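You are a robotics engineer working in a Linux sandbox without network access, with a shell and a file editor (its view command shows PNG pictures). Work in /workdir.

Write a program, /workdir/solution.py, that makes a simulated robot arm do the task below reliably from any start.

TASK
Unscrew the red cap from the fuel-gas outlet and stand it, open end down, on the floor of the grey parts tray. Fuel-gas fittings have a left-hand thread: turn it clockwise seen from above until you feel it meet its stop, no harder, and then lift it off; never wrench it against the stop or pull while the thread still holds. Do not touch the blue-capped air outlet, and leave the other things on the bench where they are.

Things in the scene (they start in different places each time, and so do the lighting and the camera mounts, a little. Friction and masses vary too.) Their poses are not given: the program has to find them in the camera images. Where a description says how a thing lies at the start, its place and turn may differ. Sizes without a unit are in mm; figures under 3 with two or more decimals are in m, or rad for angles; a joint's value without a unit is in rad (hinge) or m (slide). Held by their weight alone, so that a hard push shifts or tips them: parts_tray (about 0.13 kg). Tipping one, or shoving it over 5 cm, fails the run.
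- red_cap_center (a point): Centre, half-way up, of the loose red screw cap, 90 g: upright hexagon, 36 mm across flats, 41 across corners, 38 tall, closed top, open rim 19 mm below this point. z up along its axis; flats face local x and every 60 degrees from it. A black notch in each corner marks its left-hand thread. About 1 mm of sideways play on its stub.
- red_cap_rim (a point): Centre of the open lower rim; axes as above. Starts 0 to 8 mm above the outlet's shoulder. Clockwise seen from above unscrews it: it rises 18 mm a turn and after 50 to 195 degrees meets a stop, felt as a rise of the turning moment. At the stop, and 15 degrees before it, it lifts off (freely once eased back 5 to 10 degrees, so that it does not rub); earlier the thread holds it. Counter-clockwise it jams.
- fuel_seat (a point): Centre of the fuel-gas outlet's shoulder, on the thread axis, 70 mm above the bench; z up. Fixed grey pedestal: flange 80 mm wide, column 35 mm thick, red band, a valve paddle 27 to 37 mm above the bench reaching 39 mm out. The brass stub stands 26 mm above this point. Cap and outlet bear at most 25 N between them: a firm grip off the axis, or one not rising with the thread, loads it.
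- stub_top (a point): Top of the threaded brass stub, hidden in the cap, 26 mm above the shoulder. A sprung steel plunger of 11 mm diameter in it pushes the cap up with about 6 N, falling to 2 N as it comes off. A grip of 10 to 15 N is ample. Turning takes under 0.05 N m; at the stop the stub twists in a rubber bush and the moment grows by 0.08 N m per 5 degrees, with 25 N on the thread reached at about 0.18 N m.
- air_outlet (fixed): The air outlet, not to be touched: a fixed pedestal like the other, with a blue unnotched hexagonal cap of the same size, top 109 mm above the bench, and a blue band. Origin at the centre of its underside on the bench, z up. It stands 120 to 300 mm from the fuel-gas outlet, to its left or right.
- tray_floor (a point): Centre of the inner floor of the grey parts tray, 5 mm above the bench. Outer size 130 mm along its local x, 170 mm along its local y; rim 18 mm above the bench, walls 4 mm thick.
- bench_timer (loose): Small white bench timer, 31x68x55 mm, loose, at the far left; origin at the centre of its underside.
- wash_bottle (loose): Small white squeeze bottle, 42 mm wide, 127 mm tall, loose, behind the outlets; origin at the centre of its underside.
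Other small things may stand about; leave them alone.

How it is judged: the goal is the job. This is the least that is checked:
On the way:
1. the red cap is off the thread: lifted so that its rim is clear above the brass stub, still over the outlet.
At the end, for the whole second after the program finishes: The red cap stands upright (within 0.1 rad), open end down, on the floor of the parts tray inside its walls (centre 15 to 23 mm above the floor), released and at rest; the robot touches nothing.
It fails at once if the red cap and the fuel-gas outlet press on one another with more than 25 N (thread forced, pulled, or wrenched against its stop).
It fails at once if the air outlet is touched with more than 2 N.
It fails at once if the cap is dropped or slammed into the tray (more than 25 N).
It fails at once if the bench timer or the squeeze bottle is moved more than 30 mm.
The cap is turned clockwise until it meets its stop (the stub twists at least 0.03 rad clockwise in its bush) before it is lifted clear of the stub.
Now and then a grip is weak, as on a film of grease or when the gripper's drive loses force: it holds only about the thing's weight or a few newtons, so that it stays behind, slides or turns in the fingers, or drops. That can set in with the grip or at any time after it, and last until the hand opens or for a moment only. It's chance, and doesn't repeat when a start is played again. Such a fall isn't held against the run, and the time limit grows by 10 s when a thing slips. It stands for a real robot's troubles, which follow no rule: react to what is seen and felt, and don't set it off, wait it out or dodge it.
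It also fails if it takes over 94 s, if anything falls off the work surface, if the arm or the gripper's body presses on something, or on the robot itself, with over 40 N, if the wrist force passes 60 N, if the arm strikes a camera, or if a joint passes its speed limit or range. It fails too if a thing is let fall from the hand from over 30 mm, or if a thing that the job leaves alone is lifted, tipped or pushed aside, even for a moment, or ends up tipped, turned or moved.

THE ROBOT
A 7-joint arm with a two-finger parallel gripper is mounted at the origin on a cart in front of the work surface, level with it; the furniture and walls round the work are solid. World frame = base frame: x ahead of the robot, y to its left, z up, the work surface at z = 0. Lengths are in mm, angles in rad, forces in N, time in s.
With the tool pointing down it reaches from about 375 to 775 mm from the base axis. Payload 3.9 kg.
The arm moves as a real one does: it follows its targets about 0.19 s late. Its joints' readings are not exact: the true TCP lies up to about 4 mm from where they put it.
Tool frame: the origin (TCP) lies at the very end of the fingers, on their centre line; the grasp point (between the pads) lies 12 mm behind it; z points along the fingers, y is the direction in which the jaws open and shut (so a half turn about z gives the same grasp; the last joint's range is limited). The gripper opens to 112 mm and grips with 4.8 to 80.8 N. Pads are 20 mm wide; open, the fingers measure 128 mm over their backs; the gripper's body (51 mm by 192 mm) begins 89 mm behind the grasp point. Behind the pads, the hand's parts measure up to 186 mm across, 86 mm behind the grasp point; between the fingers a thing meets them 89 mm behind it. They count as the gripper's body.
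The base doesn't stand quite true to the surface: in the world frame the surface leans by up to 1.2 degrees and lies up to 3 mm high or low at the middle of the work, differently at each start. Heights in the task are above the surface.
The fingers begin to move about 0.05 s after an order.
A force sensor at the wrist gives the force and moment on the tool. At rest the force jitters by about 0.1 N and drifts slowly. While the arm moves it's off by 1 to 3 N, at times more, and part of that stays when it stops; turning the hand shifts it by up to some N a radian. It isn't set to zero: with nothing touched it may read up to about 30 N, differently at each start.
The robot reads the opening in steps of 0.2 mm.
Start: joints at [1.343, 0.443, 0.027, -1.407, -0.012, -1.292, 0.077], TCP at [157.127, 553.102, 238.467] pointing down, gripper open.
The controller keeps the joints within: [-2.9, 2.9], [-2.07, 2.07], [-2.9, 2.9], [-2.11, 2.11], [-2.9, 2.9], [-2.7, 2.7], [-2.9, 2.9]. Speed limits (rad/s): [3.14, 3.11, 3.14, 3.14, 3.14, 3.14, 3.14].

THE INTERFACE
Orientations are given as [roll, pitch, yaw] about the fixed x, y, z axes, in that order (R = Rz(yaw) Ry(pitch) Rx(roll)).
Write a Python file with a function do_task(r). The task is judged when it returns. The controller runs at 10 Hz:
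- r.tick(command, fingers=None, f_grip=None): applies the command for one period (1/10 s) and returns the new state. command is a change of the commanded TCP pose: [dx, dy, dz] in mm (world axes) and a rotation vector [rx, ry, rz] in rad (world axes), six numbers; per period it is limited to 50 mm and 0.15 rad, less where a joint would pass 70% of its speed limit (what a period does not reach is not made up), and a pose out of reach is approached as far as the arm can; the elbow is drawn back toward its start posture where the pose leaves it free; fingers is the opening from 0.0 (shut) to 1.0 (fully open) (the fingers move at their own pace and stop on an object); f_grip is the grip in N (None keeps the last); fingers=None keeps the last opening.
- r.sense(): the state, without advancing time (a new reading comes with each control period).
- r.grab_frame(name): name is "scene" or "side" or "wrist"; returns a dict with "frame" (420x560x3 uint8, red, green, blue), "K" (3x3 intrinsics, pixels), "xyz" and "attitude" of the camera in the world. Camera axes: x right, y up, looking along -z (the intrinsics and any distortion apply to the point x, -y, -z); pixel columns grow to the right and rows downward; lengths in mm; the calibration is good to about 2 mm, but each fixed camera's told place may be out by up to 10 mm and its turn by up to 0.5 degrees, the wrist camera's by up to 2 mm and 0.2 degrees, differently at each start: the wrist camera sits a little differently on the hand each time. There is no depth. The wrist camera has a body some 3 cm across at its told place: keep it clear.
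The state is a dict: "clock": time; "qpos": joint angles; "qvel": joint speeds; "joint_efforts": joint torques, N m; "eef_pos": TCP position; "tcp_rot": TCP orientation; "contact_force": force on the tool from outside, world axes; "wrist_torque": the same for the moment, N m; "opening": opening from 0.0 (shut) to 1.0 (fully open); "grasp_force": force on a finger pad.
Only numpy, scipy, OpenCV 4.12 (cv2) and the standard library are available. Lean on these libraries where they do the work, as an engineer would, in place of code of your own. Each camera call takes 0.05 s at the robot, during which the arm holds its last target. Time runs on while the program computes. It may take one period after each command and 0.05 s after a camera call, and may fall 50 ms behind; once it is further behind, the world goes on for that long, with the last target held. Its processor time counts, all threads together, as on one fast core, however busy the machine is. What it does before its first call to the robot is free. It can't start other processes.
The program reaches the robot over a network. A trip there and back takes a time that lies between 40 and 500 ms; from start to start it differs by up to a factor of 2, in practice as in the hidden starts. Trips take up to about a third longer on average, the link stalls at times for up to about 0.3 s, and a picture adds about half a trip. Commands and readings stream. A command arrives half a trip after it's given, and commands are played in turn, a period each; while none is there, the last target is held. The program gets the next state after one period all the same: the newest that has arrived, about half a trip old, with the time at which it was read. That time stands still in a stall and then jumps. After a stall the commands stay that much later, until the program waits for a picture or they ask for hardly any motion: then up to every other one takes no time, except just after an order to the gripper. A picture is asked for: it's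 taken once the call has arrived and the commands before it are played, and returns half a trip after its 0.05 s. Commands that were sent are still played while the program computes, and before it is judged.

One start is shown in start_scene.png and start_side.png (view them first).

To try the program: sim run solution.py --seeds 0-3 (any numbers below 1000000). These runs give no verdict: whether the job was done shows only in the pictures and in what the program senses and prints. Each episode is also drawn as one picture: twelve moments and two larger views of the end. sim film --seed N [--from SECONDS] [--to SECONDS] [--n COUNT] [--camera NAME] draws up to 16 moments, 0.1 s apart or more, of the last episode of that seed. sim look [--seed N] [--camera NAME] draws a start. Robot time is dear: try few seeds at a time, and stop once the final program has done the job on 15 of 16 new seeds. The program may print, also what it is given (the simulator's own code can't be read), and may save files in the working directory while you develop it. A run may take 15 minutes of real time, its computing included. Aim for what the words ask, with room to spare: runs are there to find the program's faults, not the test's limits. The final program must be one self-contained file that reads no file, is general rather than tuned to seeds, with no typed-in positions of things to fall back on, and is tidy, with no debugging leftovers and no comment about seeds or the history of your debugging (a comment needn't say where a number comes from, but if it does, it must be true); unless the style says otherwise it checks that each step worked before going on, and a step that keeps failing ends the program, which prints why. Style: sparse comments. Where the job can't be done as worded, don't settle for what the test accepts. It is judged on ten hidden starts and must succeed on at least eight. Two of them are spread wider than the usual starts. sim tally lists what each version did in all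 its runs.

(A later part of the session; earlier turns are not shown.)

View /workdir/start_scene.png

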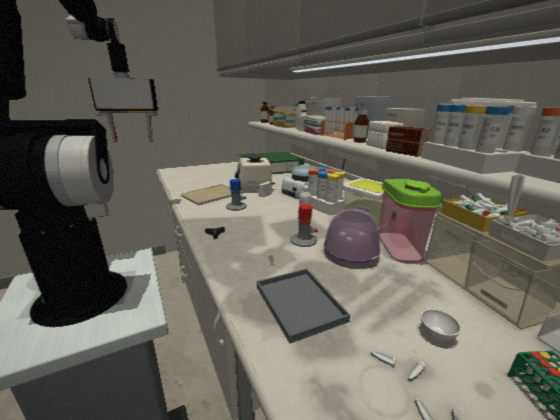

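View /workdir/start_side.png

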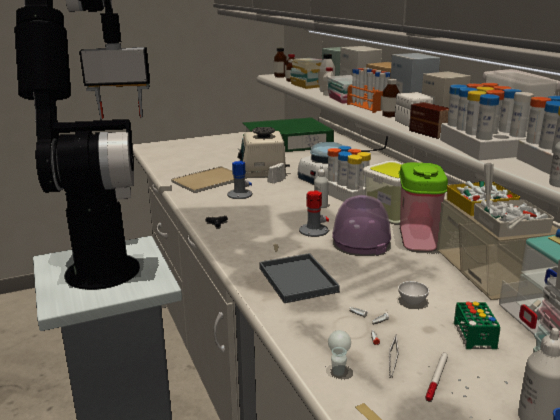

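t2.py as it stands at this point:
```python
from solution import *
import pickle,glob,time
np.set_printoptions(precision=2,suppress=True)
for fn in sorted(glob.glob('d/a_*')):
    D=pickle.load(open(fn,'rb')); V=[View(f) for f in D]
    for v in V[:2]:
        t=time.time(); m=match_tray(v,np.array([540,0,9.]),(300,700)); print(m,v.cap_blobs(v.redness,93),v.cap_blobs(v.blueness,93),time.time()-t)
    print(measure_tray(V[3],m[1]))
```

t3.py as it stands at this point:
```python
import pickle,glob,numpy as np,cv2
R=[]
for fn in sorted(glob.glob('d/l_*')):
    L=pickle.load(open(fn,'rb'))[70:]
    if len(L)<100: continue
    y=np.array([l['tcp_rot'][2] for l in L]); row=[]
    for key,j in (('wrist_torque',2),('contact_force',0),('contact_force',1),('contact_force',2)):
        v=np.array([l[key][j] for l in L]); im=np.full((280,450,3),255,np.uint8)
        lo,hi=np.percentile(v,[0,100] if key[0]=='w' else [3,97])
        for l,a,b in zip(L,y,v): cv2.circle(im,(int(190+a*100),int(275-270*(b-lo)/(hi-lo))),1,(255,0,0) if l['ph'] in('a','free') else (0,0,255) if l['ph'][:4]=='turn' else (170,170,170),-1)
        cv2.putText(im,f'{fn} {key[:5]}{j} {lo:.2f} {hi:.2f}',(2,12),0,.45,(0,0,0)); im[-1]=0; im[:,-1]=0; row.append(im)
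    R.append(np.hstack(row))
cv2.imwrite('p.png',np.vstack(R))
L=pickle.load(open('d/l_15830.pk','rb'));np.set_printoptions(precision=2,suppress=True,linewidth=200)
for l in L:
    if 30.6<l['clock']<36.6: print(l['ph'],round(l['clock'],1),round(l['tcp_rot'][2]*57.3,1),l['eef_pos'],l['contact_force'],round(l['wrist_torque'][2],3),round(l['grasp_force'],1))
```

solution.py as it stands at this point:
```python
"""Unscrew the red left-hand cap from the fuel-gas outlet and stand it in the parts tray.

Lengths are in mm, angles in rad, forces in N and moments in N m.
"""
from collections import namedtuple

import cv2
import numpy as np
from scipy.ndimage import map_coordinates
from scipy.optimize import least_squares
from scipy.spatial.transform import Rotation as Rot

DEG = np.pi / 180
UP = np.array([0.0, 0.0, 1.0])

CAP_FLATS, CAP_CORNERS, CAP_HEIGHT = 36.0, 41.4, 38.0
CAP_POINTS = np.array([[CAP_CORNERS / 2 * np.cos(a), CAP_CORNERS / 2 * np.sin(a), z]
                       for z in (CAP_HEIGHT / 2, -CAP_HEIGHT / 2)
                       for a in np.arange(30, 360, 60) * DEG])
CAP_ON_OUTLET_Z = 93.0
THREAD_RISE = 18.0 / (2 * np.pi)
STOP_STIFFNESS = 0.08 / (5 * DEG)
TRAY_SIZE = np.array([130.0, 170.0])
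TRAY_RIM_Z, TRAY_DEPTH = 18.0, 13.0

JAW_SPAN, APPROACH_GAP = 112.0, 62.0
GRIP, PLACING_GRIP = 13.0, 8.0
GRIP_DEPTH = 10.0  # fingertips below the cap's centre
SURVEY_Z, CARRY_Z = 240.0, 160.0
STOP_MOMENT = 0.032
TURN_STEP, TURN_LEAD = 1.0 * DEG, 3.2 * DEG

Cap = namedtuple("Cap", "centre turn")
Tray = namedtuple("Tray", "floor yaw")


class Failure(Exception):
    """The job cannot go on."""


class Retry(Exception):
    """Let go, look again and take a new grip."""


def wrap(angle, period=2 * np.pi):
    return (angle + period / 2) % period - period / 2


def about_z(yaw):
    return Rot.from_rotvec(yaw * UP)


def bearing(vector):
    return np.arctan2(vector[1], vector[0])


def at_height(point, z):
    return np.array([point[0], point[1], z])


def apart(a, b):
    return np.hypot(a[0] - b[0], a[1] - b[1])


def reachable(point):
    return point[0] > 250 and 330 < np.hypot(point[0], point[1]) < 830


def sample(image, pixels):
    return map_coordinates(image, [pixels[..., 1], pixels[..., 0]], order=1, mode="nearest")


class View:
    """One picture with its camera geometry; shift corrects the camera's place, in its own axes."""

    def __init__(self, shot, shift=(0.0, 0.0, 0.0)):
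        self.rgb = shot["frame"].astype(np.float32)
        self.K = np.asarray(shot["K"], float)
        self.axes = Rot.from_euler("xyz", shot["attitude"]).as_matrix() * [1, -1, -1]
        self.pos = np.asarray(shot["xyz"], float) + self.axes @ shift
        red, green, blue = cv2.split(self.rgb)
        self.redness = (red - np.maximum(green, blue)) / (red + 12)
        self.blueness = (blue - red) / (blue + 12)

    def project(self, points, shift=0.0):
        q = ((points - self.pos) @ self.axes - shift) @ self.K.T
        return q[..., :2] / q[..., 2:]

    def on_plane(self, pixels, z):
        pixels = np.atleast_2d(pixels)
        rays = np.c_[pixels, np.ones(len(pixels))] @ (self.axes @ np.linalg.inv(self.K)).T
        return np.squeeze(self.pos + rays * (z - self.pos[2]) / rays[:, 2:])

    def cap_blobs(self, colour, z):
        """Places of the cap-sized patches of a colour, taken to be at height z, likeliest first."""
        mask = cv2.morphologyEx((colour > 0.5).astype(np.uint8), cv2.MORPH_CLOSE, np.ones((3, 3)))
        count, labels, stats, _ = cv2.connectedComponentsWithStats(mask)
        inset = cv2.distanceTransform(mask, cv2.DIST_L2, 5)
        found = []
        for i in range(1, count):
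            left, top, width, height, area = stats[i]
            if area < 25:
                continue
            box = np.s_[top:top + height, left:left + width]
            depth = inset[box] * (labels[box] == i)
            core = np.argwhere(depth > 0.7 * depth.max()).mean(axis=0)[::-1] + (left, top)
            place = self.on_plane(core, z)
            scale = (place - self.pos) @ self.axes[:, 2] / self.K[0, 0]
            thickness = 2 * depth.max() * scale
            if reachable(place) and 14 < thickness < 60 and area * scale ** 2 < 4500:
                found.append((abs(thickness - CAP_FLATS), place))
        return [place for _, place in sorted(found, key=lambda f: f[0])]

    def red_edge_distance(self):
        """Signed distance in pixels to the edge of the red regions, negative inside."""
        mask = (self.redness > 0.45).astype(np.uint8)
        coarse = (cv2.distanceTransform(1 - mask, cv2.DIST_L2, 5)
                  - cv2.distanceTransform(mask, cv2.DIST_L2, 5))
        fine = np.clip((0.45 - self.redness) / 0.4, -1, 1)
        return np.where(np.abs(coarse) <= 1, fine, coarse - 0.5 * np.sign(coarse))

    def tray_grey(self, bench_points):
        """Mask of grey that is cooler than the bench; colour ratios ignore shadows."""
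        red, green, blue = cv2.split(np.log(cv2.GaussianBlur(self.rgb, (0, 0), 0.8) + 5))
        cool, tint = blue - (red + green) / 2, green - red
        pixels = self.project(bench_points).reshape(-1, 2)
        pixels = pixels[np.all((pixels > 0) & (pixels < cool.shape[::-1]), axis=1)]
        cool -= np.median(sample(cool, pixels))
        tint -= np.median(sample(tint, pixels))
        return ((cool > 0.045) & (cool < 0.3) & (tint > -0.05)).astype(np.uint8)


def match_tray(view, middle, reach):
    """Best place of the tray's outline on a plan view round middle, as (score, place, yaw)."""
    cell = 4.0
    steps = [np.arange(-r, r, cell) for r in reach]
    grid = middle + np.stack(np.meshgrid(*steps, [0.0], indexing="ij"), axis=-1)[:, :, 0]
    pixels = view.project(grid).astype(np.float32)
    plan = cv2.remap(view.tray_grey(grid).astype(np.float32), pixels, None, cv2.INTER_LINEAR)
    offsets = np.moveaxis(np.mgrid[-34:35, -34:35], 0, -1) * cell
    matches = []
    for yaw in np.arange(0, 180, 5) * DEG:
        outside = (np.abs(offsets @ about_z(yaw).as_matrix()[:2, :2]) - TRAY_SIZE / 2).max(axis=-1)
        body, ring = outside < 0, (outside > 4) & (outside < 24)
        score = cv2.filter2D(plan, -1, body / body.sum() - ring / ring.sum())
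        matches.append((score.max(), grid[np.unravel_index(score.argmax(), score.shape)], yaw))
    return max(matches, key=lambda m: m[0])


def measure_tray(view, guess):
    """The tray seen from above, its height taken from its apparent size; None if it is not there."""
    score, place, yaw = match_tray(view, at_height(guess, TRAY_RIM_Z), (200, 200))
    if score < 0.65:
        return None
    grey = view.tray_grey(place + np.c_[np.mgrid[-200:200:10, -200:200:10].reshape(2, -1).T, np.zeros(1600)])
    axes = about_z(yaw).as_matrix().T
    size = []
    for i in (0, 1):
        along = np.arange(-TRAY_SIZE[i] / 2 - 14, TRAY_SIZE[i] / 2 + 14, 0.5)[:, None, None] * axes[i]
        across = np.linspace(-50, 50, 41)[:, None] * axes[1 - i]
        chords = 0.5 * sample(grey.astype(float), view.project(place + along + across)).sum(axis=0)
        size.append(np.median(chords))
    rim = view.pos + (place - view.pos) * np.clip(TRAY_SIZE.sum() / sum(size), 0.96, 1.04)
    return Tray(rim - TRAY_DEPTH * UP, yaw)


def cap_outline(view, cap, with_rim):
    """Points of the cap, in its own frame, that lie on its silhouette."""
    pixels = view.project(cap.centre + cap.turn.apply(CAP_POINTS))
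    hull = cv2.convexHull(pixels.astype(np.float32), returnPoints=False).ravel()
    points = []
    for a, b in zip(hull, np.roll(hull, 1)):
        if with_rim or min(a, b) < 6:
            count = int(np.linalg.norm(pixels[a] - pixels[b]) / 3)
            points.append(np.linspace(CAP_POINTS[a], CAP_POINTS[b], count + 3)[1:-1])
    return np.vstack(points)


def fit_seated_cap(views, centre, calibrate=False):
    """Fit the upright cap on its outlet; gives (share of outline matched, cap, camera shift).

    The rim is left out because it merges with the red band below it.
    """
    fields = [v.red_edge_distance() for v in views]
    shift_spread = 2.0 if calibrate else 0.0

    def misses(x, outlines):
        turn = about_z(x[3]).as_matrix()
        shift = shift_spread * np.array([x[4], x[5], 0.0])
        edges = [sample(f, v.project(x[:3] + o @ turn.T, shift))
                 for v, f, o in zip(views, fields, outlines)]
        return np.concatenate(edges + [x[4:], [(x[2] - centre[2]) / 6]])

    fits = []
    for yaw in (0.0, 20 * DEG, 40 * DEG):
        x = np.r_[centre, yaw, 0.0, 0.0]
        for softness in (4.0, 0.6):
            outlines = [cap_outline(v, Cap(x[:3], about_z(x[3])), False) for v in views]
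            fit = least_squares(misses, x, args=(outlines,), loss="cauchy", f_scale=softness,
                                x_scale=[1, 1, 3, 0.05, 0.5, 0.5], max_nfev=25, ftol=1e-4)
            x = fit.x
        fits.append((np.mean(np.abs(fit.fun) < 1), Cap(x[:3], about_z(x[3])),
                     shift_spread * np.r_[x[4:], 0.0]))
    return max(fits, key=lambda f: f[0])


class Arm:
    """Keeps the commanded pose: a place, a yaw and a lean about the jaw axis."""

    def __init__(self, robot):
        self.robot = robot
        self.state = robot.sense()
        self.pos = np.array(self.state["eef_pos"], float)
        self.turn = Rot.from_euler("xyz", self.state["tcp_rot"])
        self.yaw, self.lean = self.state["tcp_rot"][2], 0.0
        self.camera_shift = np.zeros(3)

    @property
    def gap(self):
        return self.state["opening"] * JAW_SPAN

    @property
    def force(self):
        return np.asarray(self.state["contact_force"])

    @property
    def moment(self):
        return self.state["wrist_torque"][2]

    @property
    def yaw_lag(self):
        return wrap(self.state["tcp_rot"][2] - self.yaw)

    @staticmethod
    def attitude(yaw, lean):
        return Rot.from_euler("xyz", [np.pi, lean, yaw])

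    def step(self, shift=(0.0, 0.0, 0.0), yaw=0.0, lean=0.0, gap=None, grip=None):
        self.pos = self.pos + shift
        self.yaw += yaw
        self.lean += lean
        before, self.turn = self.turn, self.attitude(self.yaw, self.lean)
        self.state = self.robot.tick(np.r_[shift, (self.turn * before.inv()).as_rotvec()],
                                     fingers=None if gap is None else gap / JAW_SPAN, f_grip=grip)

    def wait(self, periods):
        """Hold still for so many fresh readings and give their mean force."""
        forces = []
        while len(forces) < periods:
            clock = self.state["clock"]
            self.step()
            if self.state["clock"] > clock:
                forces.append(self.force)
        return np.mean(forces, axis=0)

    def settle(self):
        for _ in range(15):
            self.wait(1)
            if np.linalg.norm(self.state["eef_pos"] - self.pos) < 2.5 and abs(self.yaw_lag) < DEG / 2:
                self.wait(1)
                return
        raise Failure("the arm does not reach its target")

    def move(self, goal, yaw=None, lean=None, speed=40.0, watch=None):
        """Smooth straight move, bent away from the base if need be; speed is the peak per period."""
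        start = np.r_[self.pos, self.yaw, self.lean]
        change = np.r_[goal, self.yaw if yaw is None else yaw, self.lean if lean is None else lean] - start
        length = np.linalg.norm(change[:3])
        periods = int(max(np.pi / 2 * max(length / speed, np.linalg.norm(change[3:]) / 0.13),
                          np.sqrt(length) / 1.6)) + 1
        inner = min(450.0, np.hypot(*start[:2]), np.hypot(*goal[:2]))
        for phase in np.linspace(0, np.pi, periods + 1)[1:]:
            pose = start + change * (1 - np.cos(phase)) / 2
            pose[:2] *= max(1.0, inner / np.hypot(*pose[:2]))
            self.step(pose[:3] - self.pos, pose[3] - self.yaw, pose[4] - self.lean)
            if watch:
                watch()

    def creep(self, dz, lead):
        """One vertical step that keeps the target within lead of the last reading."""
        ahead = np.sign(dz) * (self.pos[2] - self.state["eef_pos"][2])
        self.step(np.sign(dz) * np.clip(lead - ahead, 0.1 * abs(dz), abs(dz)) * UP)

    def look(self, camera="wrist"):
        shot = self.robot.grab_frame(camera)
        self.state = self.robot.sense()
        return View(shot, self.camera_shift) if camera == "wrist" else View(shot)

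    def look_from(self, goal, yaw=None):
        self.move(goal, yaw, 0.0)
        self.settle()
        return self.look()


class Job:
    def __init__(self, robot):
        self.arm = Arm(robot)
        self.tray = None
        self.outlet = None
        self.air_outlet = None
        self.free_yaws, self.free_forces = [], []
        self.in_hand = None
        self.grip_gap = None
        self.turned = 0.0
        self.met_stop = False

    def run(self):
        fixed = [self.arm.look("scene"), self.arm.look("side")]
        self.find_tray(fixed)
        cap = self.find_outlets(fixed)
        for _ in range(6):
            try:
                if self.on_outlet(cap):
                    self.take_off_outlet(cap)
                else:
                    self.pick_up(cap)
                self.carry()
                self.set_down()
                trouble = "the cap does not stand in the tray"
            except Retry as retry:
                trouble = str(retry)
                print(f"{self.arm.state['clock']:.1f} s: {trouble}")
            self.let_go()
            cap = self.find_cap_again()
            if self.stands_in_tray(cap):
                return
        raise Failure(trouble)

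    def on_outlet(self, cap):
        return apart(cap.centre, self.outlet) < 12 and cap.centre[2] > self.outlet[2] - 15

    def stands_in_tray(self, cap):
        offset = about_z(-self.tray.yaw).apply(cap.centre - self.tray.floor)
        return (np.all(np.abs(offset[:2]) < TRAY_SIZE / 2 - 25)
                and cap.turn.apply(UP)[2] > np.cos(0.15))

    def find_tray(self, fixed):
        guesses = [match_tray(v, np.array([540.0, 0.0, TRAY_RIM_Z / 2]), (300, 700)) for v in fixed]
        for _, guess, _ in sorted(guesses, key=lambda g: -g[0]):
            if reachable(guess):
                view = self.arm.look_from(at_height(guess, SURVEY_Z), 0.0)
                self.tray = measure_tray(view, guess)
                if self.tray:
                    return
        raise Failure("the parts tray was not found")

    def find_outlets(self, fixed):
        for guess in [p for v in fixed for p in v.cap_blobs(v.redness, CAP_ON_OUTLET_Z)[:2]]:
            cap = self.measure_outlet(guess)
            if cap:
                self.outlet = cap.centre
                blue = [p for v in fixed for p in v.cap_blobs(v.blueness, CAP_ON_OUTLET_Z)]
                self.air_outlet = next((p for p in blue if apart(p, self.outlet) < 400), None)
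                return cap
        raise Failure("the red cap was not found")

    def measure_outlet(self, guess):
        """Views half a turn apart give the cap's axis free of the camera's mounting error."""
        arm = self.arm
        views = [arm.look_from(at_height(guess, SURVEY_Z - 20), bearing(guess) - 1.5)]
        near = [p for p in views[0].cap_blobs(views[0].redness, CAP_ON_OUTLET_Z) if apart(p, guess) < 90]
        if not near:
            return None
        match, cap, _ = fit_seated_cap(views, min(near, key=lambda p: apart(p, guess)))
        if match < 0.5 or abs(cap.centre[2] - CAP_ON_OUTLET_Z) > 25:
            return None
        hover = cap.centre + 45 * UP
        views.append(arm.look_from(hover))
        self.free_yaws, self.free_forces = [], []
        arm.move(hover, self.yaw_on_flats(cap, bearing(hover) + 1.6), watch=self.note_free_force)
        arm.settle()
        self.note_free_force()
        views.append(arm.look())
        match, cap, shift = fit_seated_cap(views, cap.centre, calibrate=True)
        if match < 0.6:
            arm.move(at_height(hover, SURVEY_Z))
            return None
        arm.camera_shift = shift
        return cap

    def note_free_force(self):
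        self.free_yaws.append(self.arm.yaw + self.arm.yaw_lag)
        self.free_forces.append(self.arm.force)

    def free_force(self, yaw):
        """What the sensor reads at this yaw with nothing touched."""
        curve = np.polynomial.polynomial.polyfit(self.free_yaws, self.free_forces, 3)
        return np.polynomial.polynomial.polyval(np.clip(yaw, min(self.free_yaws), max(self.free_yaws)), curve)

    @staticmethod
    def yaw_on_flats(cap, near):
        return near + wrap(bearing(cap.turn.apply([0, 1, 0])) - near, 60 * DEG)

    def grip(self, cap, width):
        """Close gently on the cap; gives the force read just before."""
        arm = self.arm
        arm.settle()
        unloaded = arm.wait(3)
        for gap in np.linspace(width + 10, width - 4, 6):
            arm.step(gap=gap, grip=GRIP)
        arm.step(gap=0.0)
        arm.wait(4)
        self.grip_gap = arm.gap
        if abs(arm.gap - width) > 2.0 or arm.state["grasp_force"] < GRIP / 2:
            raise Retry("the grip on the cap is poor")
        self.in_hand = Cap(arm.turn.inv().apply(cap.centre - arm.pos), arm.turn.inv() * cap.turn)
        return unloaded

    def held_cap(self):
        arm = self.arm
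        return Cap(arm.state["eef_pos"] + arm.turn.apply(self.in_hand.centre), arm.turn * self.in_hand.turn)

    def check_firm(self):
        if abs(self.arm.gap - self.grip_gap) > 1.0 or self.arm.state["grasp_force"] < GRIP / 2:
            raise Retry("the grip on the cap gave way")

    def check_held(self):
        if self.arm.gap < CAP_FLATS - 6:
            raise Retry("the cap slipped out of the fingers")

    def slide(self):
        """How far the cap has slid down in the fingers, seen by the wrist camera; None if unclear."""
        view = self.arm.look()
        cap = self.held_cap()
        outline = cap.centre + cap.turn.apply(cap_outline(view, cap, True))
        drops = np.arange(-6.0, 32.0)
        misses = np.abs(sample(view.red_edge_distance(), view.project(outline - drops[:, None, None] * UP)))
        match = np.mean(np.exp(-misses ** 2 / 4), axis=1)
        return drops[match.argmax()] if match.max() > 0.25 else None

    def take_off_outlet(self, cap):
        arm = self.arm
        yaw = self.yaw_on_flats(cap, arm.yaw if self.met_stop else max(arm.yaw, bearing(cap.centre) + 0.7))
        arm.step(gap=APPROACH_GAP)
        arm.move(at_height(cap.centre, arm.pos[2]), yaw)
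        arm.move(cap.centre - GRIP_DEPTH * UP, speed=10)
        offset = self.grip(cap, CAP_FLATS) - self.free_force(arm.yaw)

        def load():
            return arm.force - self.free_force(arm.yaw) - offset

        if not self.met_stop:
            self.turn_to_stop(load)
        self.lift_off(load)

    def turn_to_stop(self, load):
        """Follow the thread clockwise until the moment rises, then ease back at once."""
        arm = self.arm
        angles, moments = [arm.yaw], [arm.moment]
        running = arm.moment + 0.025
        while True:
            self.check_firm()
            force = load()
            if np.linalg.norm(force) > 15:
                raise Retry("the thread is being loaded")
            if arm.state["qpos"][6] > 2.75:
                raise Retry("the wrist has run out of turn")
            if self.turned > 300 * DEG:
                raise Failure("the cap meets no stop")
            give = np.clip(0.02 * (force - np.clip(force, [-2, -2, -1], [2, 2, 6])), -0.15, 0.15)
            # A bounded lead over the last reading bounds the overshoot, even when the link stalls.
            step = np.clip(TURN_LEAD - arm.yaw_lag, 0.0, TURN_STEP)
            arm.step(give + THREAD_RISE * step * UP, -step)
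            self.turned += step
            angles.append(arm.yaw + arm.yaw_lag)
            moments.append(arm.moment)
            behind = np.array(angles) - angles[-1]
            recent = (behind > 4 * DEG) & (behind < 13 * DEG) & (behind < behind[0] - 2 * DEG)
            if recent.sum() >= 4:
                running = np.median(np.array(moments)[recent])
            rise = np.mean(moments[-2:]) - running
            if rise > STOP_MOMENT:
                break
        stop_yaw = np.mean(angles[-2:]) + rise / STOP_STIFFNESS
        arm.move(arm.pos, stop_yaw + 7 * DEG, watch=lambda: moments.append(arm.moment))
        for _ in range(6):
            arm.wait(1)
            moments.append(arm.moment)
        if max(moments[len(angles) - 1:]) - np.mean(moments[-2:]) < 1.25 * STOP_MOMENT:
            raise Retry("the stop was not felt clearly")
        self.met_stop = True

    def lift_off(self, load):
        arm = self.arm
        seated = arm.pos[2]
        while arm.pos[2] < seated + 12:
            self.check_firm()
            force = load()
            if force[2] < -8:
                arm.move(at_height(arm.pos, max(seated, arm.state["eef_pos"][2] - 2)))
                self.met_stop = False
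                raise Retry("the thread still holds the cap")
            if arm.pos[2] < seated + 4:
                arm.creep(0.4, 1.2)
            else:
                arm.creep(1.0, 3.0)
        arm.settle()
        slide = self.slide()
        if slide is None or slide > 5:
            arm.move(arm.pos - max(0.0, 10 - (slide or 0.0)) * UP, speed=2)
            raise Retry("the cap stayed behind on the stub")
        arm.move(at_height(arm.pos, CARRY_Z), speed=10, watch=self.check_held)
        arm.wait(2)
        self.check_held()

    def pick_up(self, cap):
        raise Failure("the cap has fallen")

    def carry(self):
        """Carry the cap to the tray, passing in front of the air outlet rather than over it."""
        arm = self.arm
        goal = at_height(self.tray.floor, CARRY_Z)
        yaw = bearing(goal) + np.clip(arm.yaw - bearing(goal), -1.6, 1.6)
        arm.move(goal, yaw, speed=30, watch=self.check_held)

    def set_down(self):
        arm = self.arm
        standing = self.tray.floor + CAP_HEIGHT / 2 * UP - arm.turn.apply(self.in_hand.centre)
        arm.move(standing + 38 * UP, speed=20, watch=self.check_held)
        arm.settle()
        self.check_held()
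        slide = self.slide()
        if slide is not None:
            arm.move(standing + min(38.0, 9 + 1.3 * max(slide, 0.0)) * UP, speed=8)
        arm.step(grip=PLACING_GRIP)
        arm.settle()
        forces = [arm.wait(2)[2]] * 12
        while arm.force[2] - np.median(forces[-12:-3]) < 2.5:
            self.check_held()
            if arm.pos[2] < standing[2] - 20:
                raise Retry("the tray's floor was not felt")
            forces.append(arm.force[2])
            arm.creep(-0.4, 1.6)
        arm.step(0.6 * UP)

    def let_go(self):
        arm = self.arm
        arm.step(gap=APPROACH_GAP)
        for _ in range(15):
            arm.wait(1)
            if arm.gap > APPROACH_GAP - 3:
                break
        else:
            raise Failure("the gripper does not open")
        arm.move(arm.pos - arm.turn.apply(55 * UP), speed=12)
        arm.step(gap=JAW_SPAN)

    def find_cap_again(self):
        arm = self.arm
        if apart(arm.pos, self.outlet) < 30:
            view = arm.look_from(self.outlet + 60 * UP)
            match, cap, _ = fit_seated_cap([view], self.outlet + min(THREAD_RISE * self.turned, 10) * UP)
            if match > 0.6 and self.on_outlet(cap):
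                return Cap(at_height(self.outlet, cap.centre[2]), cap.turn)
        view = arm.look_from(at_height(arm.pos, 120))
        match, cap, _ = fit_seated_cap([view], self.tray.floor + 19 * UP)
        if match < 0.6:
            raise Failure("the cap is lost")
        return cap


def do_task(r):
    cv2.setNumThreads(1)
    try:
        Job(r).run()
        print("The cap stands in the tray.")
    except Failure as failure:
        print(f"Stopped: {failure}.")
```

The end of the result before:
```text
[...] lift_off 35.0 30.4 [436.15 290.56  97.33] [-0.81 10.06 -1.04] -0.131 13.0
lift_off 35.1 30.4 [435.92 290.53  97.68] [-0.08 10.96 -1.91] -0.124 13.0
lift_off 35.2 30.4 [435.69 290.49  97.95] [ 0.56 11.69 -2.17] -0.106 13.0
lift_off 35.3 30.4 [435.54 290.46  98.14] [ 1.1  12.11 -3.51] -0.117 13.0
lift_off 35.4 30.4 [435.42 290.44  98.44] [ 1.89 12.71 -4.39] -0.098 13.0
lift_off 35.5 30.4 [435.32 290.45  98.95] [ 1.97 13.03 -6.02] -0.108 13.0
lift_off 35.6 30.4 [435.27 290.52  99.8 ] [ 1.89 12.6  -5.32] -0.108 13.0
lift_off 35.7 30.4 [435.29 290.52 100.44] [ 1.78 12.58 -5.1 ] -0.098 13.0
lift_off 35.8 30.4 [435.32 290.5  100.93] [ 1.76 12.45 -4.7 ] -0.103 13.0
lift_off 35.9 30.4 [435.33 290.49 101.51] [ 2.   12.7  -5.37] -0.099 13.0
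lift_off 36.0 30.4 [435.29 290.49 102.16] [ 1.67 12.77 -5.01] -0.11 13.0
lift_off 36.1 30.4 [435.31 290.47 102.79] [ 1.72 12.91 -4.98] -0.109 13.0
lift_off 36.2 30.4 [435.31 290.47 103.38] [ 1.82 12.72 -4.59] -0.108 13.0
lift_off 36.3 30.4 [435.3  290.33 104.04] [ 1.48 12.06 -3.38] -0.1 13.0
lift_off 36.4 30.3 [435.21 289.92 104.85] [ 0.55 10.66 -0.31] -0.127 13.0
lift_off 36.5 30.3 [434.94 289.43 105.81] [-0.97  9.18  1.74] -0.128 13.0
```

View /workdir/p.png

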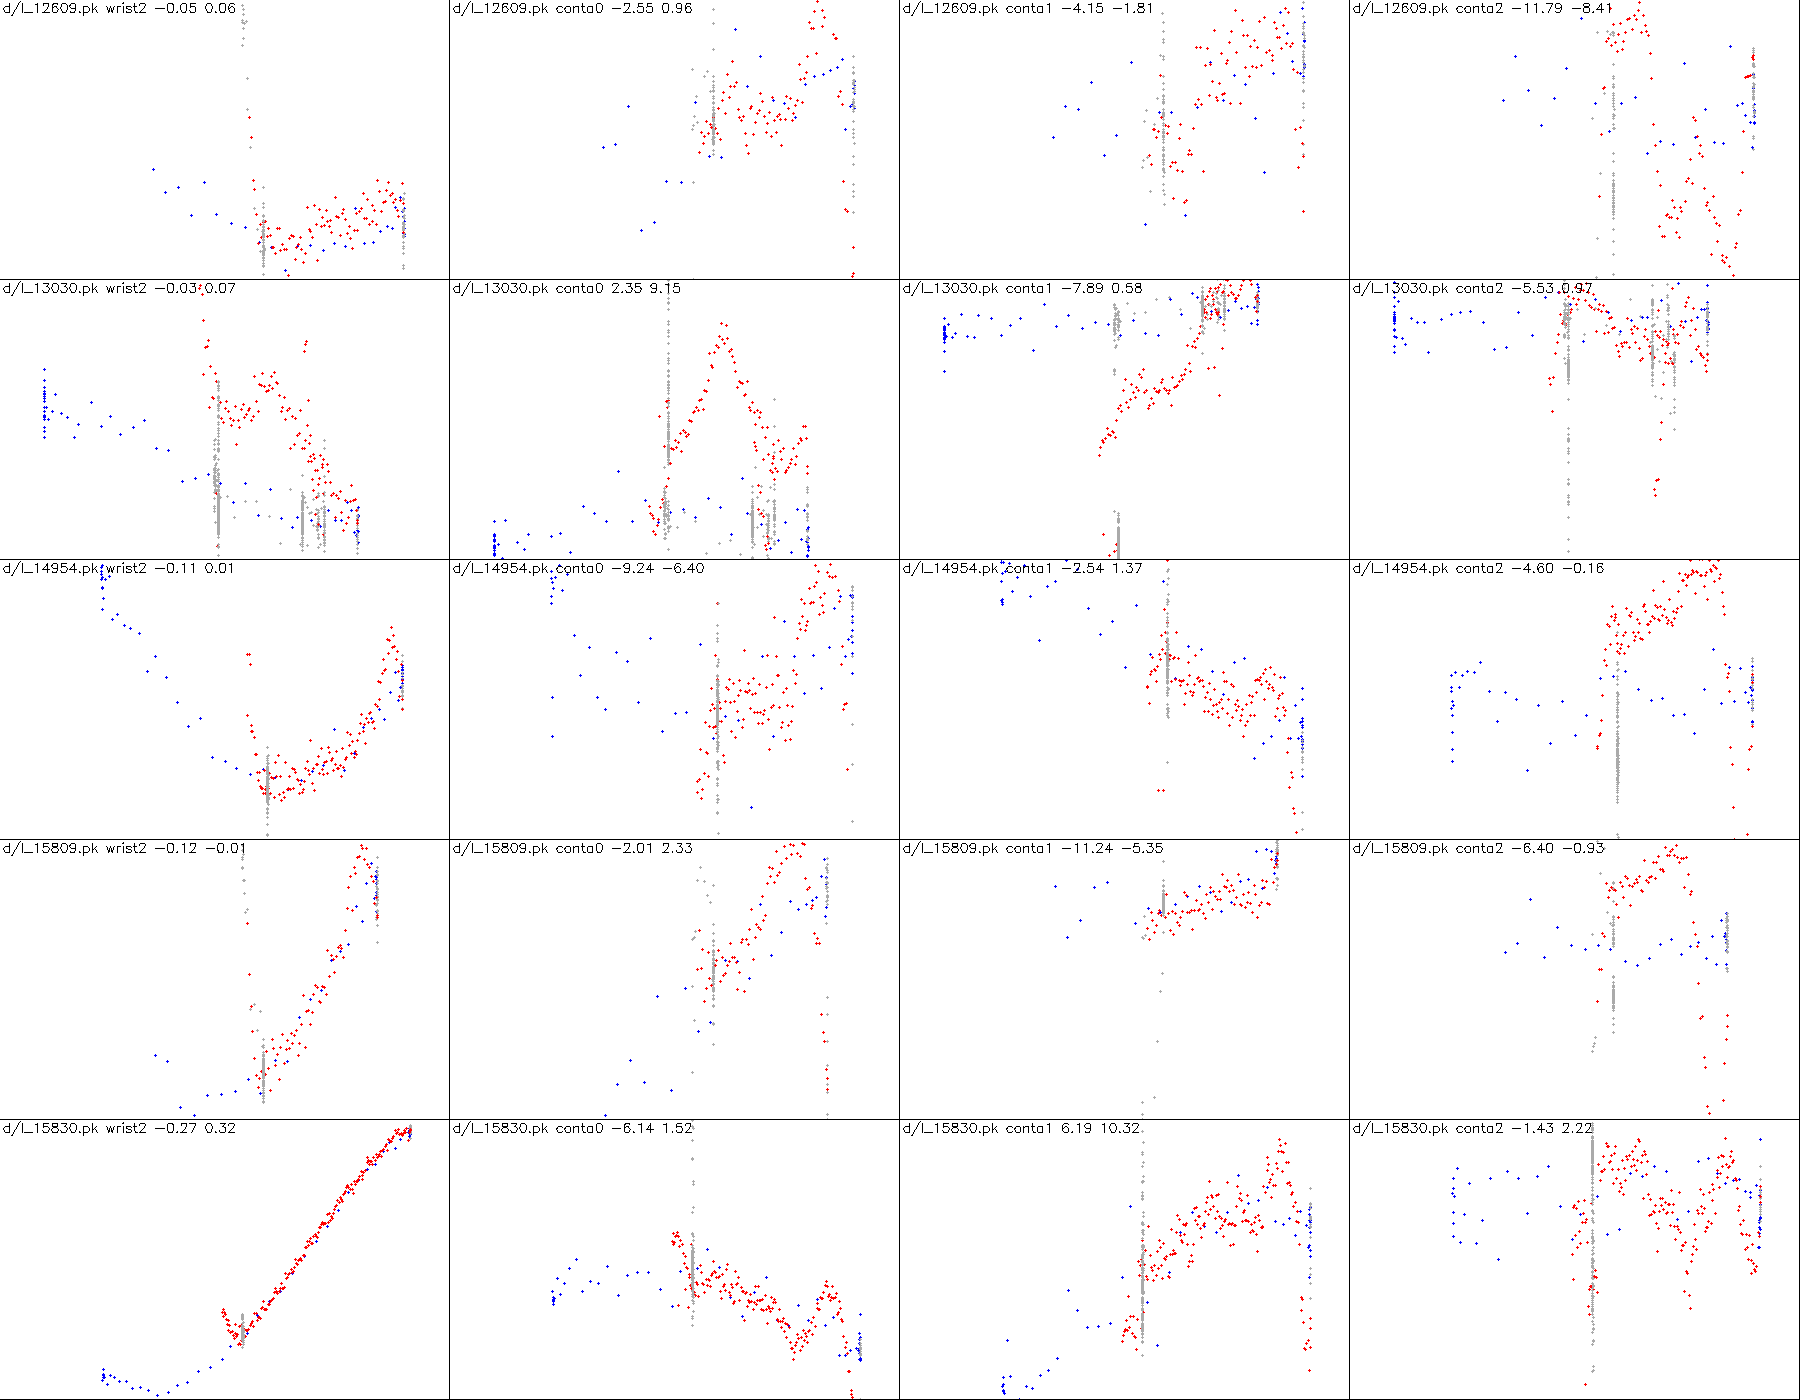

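```bash
cd /workdir; cat > ed.py <<'E'
import re
S=open('solution.py').read()
def rep(a,b):
    global S
    assert S.count(a)==1,(S.count(a),a); S=S.replace(a,b)
def fn(name,new):
    """replace a def by name"""
    global S
    m=re.search(r'^( *)def %s\('%name,S,re.M); ind=len(m.group(1))
    e=re.compile(r'\n+(?= {0,%d}[^ \n])|\n*\Z'%ind).search(S,m.end())
    S=S[:m.start()]+new.strip('\n')+S[e.start():]
def save(): open('solution.py','w').write(S)
E
cat > e1.py <<'E'
from ed import *
fn('tray_grey','''
    def tray_grey(self, bench_points):
        """Mask of grey that is cooler than the bench: ratios ignore shadows, but not glare."""
        red, green, blue = cv2.split(np.log(cv2.GaussianBlur(self.rgb, (0, 0), 0.8) + 5))
        cool, tint = blue - (red + green) / 2, green - red
        pixels = self.project(bench_points).reshape(-1, 2)
        pixels = pixels[np.all((pixels > 0) & (pixels < cool.shape[::-1]), axis=1)]
        light = sample(green, pixels)
        pixels = pixels[light > np.percentile(light, 35)]
        cool -= np.percentile(sample(cool, pixels), 15)
        tint -= np.percentile(sample(tint, pixels), 25)
        dim = green < np.percentile(light, 97) - 0.15
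        return ((cool > 0.06) & (cool < 0.3) & (tint > -0.05) & dim).astype(np.float32)
''')
fn('match_tray','''
def plan_grid(middle, reach):
    steps = [np.arange(-r, r, PLAN_CELL) for r in reach]
    return middle + np.stack(np.meshgrid(*steps, [0.0], indexing="ij"), axis=-1)[:, :, 0]


def match_tray(view, grid):
    """Best place of the tray's outline on a plan view, as (score, place, yaw)."""
    plan = cv2.remap(view.tray_grey(grid), view.project(grid).astype(np.float32), None, cv2.INTER_LINEAR)
    offsets = np.moveaxis(np.mgrid[-34:35, -34:35], 0, -1) * PLAN_CELL
    matches = []
    for yaw in np.arange(0, 180, 5) * DEG:
        outside = (np.abs(offsets @ about_z(yaw).as_matrix()[:2, :2]) - TRAY_SIZE / 2).max(axis=-1)
        body, ring = outside < 0, (outside > 4) & (outside < 24)
        score = cv2.filter2D(plan, -1, body / body.sum() - ring / ring.sum())
        matches.append((score.max(), grid[np.unravel_index(score.argmax(), score.shape)], yaw))
    return max(matches, key=lambda m: m[0])
''')
fn('measure_tray','''
def measure_tray(view, guess):
    """The tray seen from above, its height taken from its apparent size; None if it is not there."""
    grid = plan_grid(at_height(guess, TRAY_RIM_Z), (200, 200))
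    score, place, yaw = match_tray(view, grid)
    if score < 0.6:
        return None
    grey = view.tray_grey(grid)
    axes = about_z(yaw).as_matrix().T
    size = np.zeros(2)
    for i in (0, 1):
        along = np.arange(-TRAY_SIZE[i] / 2 - 14, TRAY_SIZE[i] / 2 + 14, 0.5)[:, None, None] * axes[i]
        across = np.linspace(-50, 50, 41)[:, None] * axes[1 - i]
        size[i] = np.median(0.5 * sample(grey, view.project(place + along + across)).sum(axis=0))
    scales = TRAY_SIZE / np.maximum(size, 1)
    if np.ptp(scales) > 0.015 or abs(scales.mean() - 1) > 0.035:
        return Tray(place - TRAY_DEPTH * UP, yaw, 18.0)
    return Tray(view.pos + (place - view.pos) * scales.mean() - TRAY_DEPTH * UP, yaw, 9.0)
''')
rep('"floor yaw"','"floor yaw height_margin"')
rep('TRAY_RIM_Z, TRAY_DEPTH = 18.0, 13.0\n','TRAY_RIM_Z, TRAY_DEPTH = 18.0, 13.0\nPLAN_CELL = 4.0\n')
rep('''        guesses = [match_tray(v, np.array([540.0, 0.0, TRAY_RIM_Z / 2]), (300, 700)) for v in fixed]
''','''        within_reach = plan_grid(np.array([540.0, 0.0, TRAY_RIM_Z / 2]), (300, 700))
        guesses = [match_tray(v, within_reach) for v in fixed]
''')
rep('STOP_MOMENT = 0.032','STOP_MOMENT = 0.038')
rep('''        self.camera_shift = np.zeros(3)
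''','''        self.fresh = True
        self.camera_shift = np.zeros(3)
''')
fn('force','''
    def wrench(self):
        """Force on the tool, and the moment about the vertical."""
        return np.r_[self.state["contact_force"], self.state["wrist_torque"][2]]
''')
rep('''    @property
    def moment(self):
        return self.state["wrist_torque"][2]

''','')
rep('''        self.state = self.robot.tick(''','''        clock = self.state["clock"]
        self.state = self.robot.tick(''')
rep('''f_grip=grip)
''','''f_grip=grip)
        self.fresh = self.state["clock"] > clock
''')
fn('wait','''
    def wait(self, periods):
        """Hold still for so many fresh readings and give their mean wrench."""
        readings = []
        while len(readings) < periods:
            self.step()
            if self.fresh:
                readings.append(self.wrench)
        return np.mean(readings, axis=0)
''')
rep('self.pos) < 2.5 and','self.pos) < 3.0 and')
rep('''            self.step(pose[:3] - self.pos, pose[3] - self.yaw, pose[4] - self.lean)
''','''            delta = pose - np.r_[self.pos, self.yaw, self.lean]
            parts = int(np.linalg.norm(delta[:3]) / 48) + 1
            for _ in range(parts):
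                self.step(delta[:3] / parts, *delta[3:] / parts)
''')
rep('speed=40.0','speed=36.0')
fn('creep','''
    def creep(self, dz, load, yaw=0.0):
        """One small step that gives way to sideways load; none while the readings are stale."""
        if self.fresh:
            self.step(np.r_[give_way(load[:2], -1.5, 1.5), dz], yaw)
        else:
            self.step()
''')
rep('''class Arm:''','''def give_way(force, low, high):
    """Step that relieves a force outside the band from low to high."""
    return np.clip(0.025 * (force - np.clip(force, low, high)), -0.15, 0.15)


class Arm:''')
rep('''        self.free_yaws, self.free_forces = [], []
        self.in_hand''','''        self.bias_curve = None
        self.tare = np.zeros(4)
        self.in_hand''')
rep('''        views.append(arm.look_from(hover))
        self.free_yaws, self.free_forces = [], []
        arm.move(hover, self.yaw_on_flats(cap, bearing(hover) + 1.6), watch=self.note_free_force)
        arm.settle()
        self.note_free_force()
        views.append(arm.look())
''','''        yaw = yaw_on_flats(cap, bearing(hover) + 1.7)
        views.append(arm.look_from(hover, yaw - 205 * DEG))
        self.learn_sensor_bias(yaw)
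        views.append(arm.look())
''')
rep('bearing(guess) - 1.5','bearing(guess) - 1.7')
fn('note_free_force','''
    def learn_sensor_bias(self, yaw):
        """Turn the empty hand to yaw and fit what the force sensor reads on the way."""
        arm = self.arm
        samples = []
        arm.move(arm.pos, yaw, watch=lambda: samples.append(np.r_[arm.yaw + arm.yaw_lag, arm.wrench]))
        arm.settle()
        samples = np.array(samples + [np.r_[yaw, arm.wait(2)]])
        self.bias_curve = [Polynomial.fit(samples[:, 0], samples[:, i + 1], degree)
                           for i, degree in enumerate((3, 3, 2, 5))]
''')
rep('import numpy as np\n','import numpy as np\nfrom numpy.polynomial import Polynomial\n')
fn('free_force','''
    def bias(self):
        yaw = self.arm.yaw + self.arm.yaw_lag
        return np.array([curve(np.clip(yaw, *curve.domain)) for curve in self.bias_curve])

    def load(self):
        return self.arm.wrench - self.bias() - self.tare
''')
rep('''    @staticmethod
    def yaw_on_flats(cap, near):
        return near + wrap(bearing(cap.turn.apply([0, 1, 0])) - near, 60 * DEG)

''','')
rep('''def give_way(''','''def yaw_on_flats(cap, near):
    return near + wrap(bearing(cap.turn.apply([0, 1, 0])) - near, 60 * DEG)


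def give_way(''')
rep('''        """Close gently on the cap; gives the force read just before."""
''','')
rep('unloaded = arm.wait(3)','self.tare = arm.wait(3) - self.bias()')
rep('        return unloaded\n','')
rep('''arm.state["grasp_force"] < GRIP / 2:
            raise Retry("the grip on the cap is poor")''','''arm.state["grasp_force"] < 0.75 * GRIP:
            raise Retry("the grip on the cap is poor")''')
rep('GRIP / 2','0.75 * GRIP')
rep('np.arange(-6.0, 32.0)','np.arange(-10.0, 32.0, 0.5)')
fn('take_off_outlet','''
    def take_off_outlet(self, cap):
        arm = self.arm
        yaw = yaw_on_flats(cap, arm.yaw if self.met_stop else max(arm.yaw, bearing(cap.centre) - 1.0))
        arm.step(gap=APPROACH_GAP)
        arm.move(at_height(cap.centre, arm.pos[2]), yaw)
        arm.move(cap.centre - GRIP_DEPTH * UP, speed=10)
        self.grip(cap, CAP_FLATS)
        if not self.met_stop:
            self.turn_to_stop()
        self.lift_off()
''')
fn('turn_to_stop','''
    def turn_to_stop(self):
        """Follow the thread clockwise until the moment rises, then ease back at once."""
        arm = self.arm
        angles, moments = [arm.yaw], [0.0]
        running = 0.02
        while np.mean(moments[-2:]) - running < STOP_MOMENT:
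            self.check_firm()
            load = self.load()
            if np.linalg.norm(load[:3]) > 15 or load[3] > 0.13:
                raise Retry("the thread is being loaded")
            if arm.state["qpos"][6] > 2.75:
                raise Retry("the wrist has run out of turn")
            if self.turned > 300 * DEG:
                raise Failure("the cap meets no stop")
            # A bounded lead over the last reading bounds the overshoot, even when the link stalls.
            step = np.clip(TURN_LEAD - arm.yaw_lag, 0.0, TURN_STEP) * arm.fresh
            arm.creep(THREAD_RISE * step + give_way(load[2], -1.5, 6.0), load, -step)
            self.turned += step
            if arm.fresh:
                angles.append(arm.yaw + arm.yaw_lag)
                moments.append(self.load()[3])
            behind = np.array(angles) - angles[-1]
            recent = (behind > 5 * DEG) & (behind < min(16 * DEG, behind[0] - 2 * DEG))
            if recent.sum() >= 4:
                running = np.median(np.array(moments)[recent])
        eased = angles[-1] + (moments[-1] - running) / STOP_STIFFNESS + 7 * DEG
        moments = moments[-1:]
        arm.step()
        while abs(eased - arm.yaw - arm.yaw_lag) > 0.5 * DEG and len(moments) < 40:
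            moments.append(self.load()[3])
            arm.creep(0.0, self.load(), min(eased - arm.yaw, 1.5 * DEG))
        if max(moments) - np.mean(moments[-3:]) < 1.2 * STOP_MOMENT:
            raise Retry("the stop was not felt clearly")
        self.met_stop = True
''')
fn('lift_off','''
    def lift_off(self):
        arm = self.arm
        seated = arm.pos[2]
        while arm.pos[2] < seated + 12:
            self.check_firm()
            load = self.load()
            if load[2] < -9:
                arm.move(at_height(arm.pos, max(seated, arm.state["eef_pos"][2] - 2)))
                self.met_stop = False
                raise Retry("the thread still holds the cap")
            arm.creep(0.4 if arm.pos[2] < seated + 5 or load[2] < -4 else 1.0, load)
        arm.settle()
        slide = self.slide()
        if slide is None or slide > 4:
            arm.move(arm.pos - max(0.0, 10 - (slide or 10)) * UP, speed=2)
            raise Retry("the cap stayed behind on the stub")
        arm.move(at_height(arm.pos, CARRY_Z), speed=10, watch=self.check_held)
        arm.wait(2)
        self.check_held()
''')
fn('carry','''
    def carry(self):
        """Carry the cap to the tray, round the air outlet rather than over it."""
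        arm = self.arm
        goal = at_height(self.tray.floor, CARRY_Z)
        yaw = bearing(goal) + np.clip(arm.yaw - bearing(goal), -1.6, 1.6)
        if self.air_outlet is not None:
            air = at_height(self.air_outlet, CARRY_Z)
            route = about_z(bearing(goal - arm.pos))
            along, aside, _ = route.inv().apply(air - arm.pos)
            if 0 < along < apart(goal, arm.pos) and abs(aside) < 75:
                detour = route.apply([0, np.copysign(90, aside), 0])
                via = air - detour if np.hypot(*(air - detour)[:2]) > 400 else air + detour
                arm.move(via, (arm.yaw + yaw) / 2, speed=25, watch=self.check_held)
        arm.move(goal, yaw, speed=25, watch=self.check_held)
''')
fn('set_down','''
    def set_down(self):
        """Lower the cap until the floor is felt, or is seen to push it up between the fingers."""
        arm = self.arm
        standing = self.tray.floor + CAP_HEIGHT / 2 * UP - arm.turn.apply(self.in_hand.centre)
        arm.move(standing + 40 * UP, speed=20, watch=self.check_held)
        arm.settle()
        self.check_held()
        slide = self.slide()
        if slide is not None:
            arm.move(standing + min(40.0, self.tray.height_margin + 1.3 * max(slide, 0.0)) * UP, speed=8)
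        arm.step(grip=PLACING_GRIP)
        arm.settle()
        forces = [arm.wait(2)[2]] * 12
        next_look = standing[2] - 4
        while arm.wrench[2] - np.median(forces[-12:-3]) < 2.5:
            self.check_held()
            if arm.pos[2] < standing[2] - 25:
                raise Retry("the tray's floor was not felt")
            if slide is not None and arm.pos[2] < next_look + slide:
                next_look -= 3
                arm.wait(2)
                now = self.slide()
                if now is not None and now <= slide - 2:
                    break
            forces.append(arm.wrench[2])
            arm.creep(-0.4, np.zeros(2))
        arm.step(0.8 * UP)
''')
save()
E
python3 e1.py; cat > t2.py <<'E'
from solution import *
import pickle,glob,time
np.set_printoptions(precision=2,suppress=True)
for fn in sorted(glob.glob('d/[ab]_*')):
    D=pickle.load(open(fn,'rb')); V=[View(f) for f in D[:4]]
    if D[1]['n']!='side': continue
    M=[match_tray(v,plan_grid(np.array([540,0,9.]),(300,700))) for v in V[:2]]; w=V[3 if 'a_' in fn else 2]
    print(fn,*[f'{m[0]:.2f} {m[1]}' for m in M],'%.2f'%match_tray(w,plan_grid(M[0][1]+9*UP,(200,200)))[0],measure_tray(w,M[0][1]))
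E
python3 t2.py
cat > kin.py <<'E'
import pickle,numpy as np
from scipy.spatial.transform import Rotation as R
L=pickle.load(open('d/l_15830.pk','rb'))[::5]
for sg in ((1,-1,-1),(1,-1,1)):
  A=[];b=[]
  for l in L:
    q=l['qpos'];a=R.from_euler('ZY',[q[0],sg[0]*q[1]]);c=a*R.from_euler('ZY',[q[2],sg[1]*q[3]]);d=c*R.from_euler('ZY',[q[4],sg[2]*q[5]])
    A.append(np.c_[[0,0,1],a.apply([0,0,1]),c.apply([0,0,1]),d.apply([0,0,1])]);b.append(l['eef_pos'])
  print(np.linalg.lstsq(np.vstack(A),np.hstack(b))[:2])
E
python3 kin.py
```

```text
d/a_12609.pk 0.97 [ 392. -280.    9.] 0.78 [ 404. -272.    9.] 0.93 Tray(floor=array([ 402.16, -276.73,   -1.8 ]), yaw=np.float64(0.2617993877991494), height_margin=9.0)
d/a_13030.pk 0.94 [ 456. -244.    9.] 0.86 [ 456. -256.    9.] 0.97 Tray(floor=array([ 463.32, -236.07,   -0.14]), yaw=np.float64(3.0543261909900767), height_margin=9.0)
d/a_15809.pk 0.91 [ 580. -304.    9.] 0.84 [ 576. -316.    9.] 0.76 Tray(floor=array([ 568., -296.,    5.]), yaw=np.float64(2.9670597283903604), height_margin=18.0)
d/b_13030.pk 0.94 [ 456. -244.    9.] 0.86 [ 456. -256.    9.] 0.97 Tray(floor=array([ 463.3 , -235.86,    0.4 ]), yaw=np.float64(3.0543261909900767), height_margin=9.0)
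d/b_14241.pk 0.97 [ 464. -264.    9.] 0.82 [ 460. -264.    9.] 0.95 Tray(floor=array([ 466.57, -259.74,   -4.03]), yaw=np.float64(3.0543261909900767), height_margin=9.0)
d/b_14954.pk 0.92 [ 472. -188.    9.] 0.81 [ 468. -196.    9.] 0.98 Tray(floor=array([ 472.44, -196.01,    7.53]), yaw=np.float64(0.2617993877991494), height_margin=9.0)
d/b_15830.pk 0.90 [ 488. -156.    9.] 0.75 [ 496. -152.    9.] 0.99 Tray(floor=array([ 480.74, -167.98,    8.79]), yaw=np.float64(0.08726646259971647), height_margin=9.0)
(array([-4331.31189912,   395.73403341,   427.33269481, -4344.21132361]), array([145076.23487953]))
(array([  3.88605574, 370.2616831 , 390.76088156,  38.25228291]), array([155064.82592756]))
```

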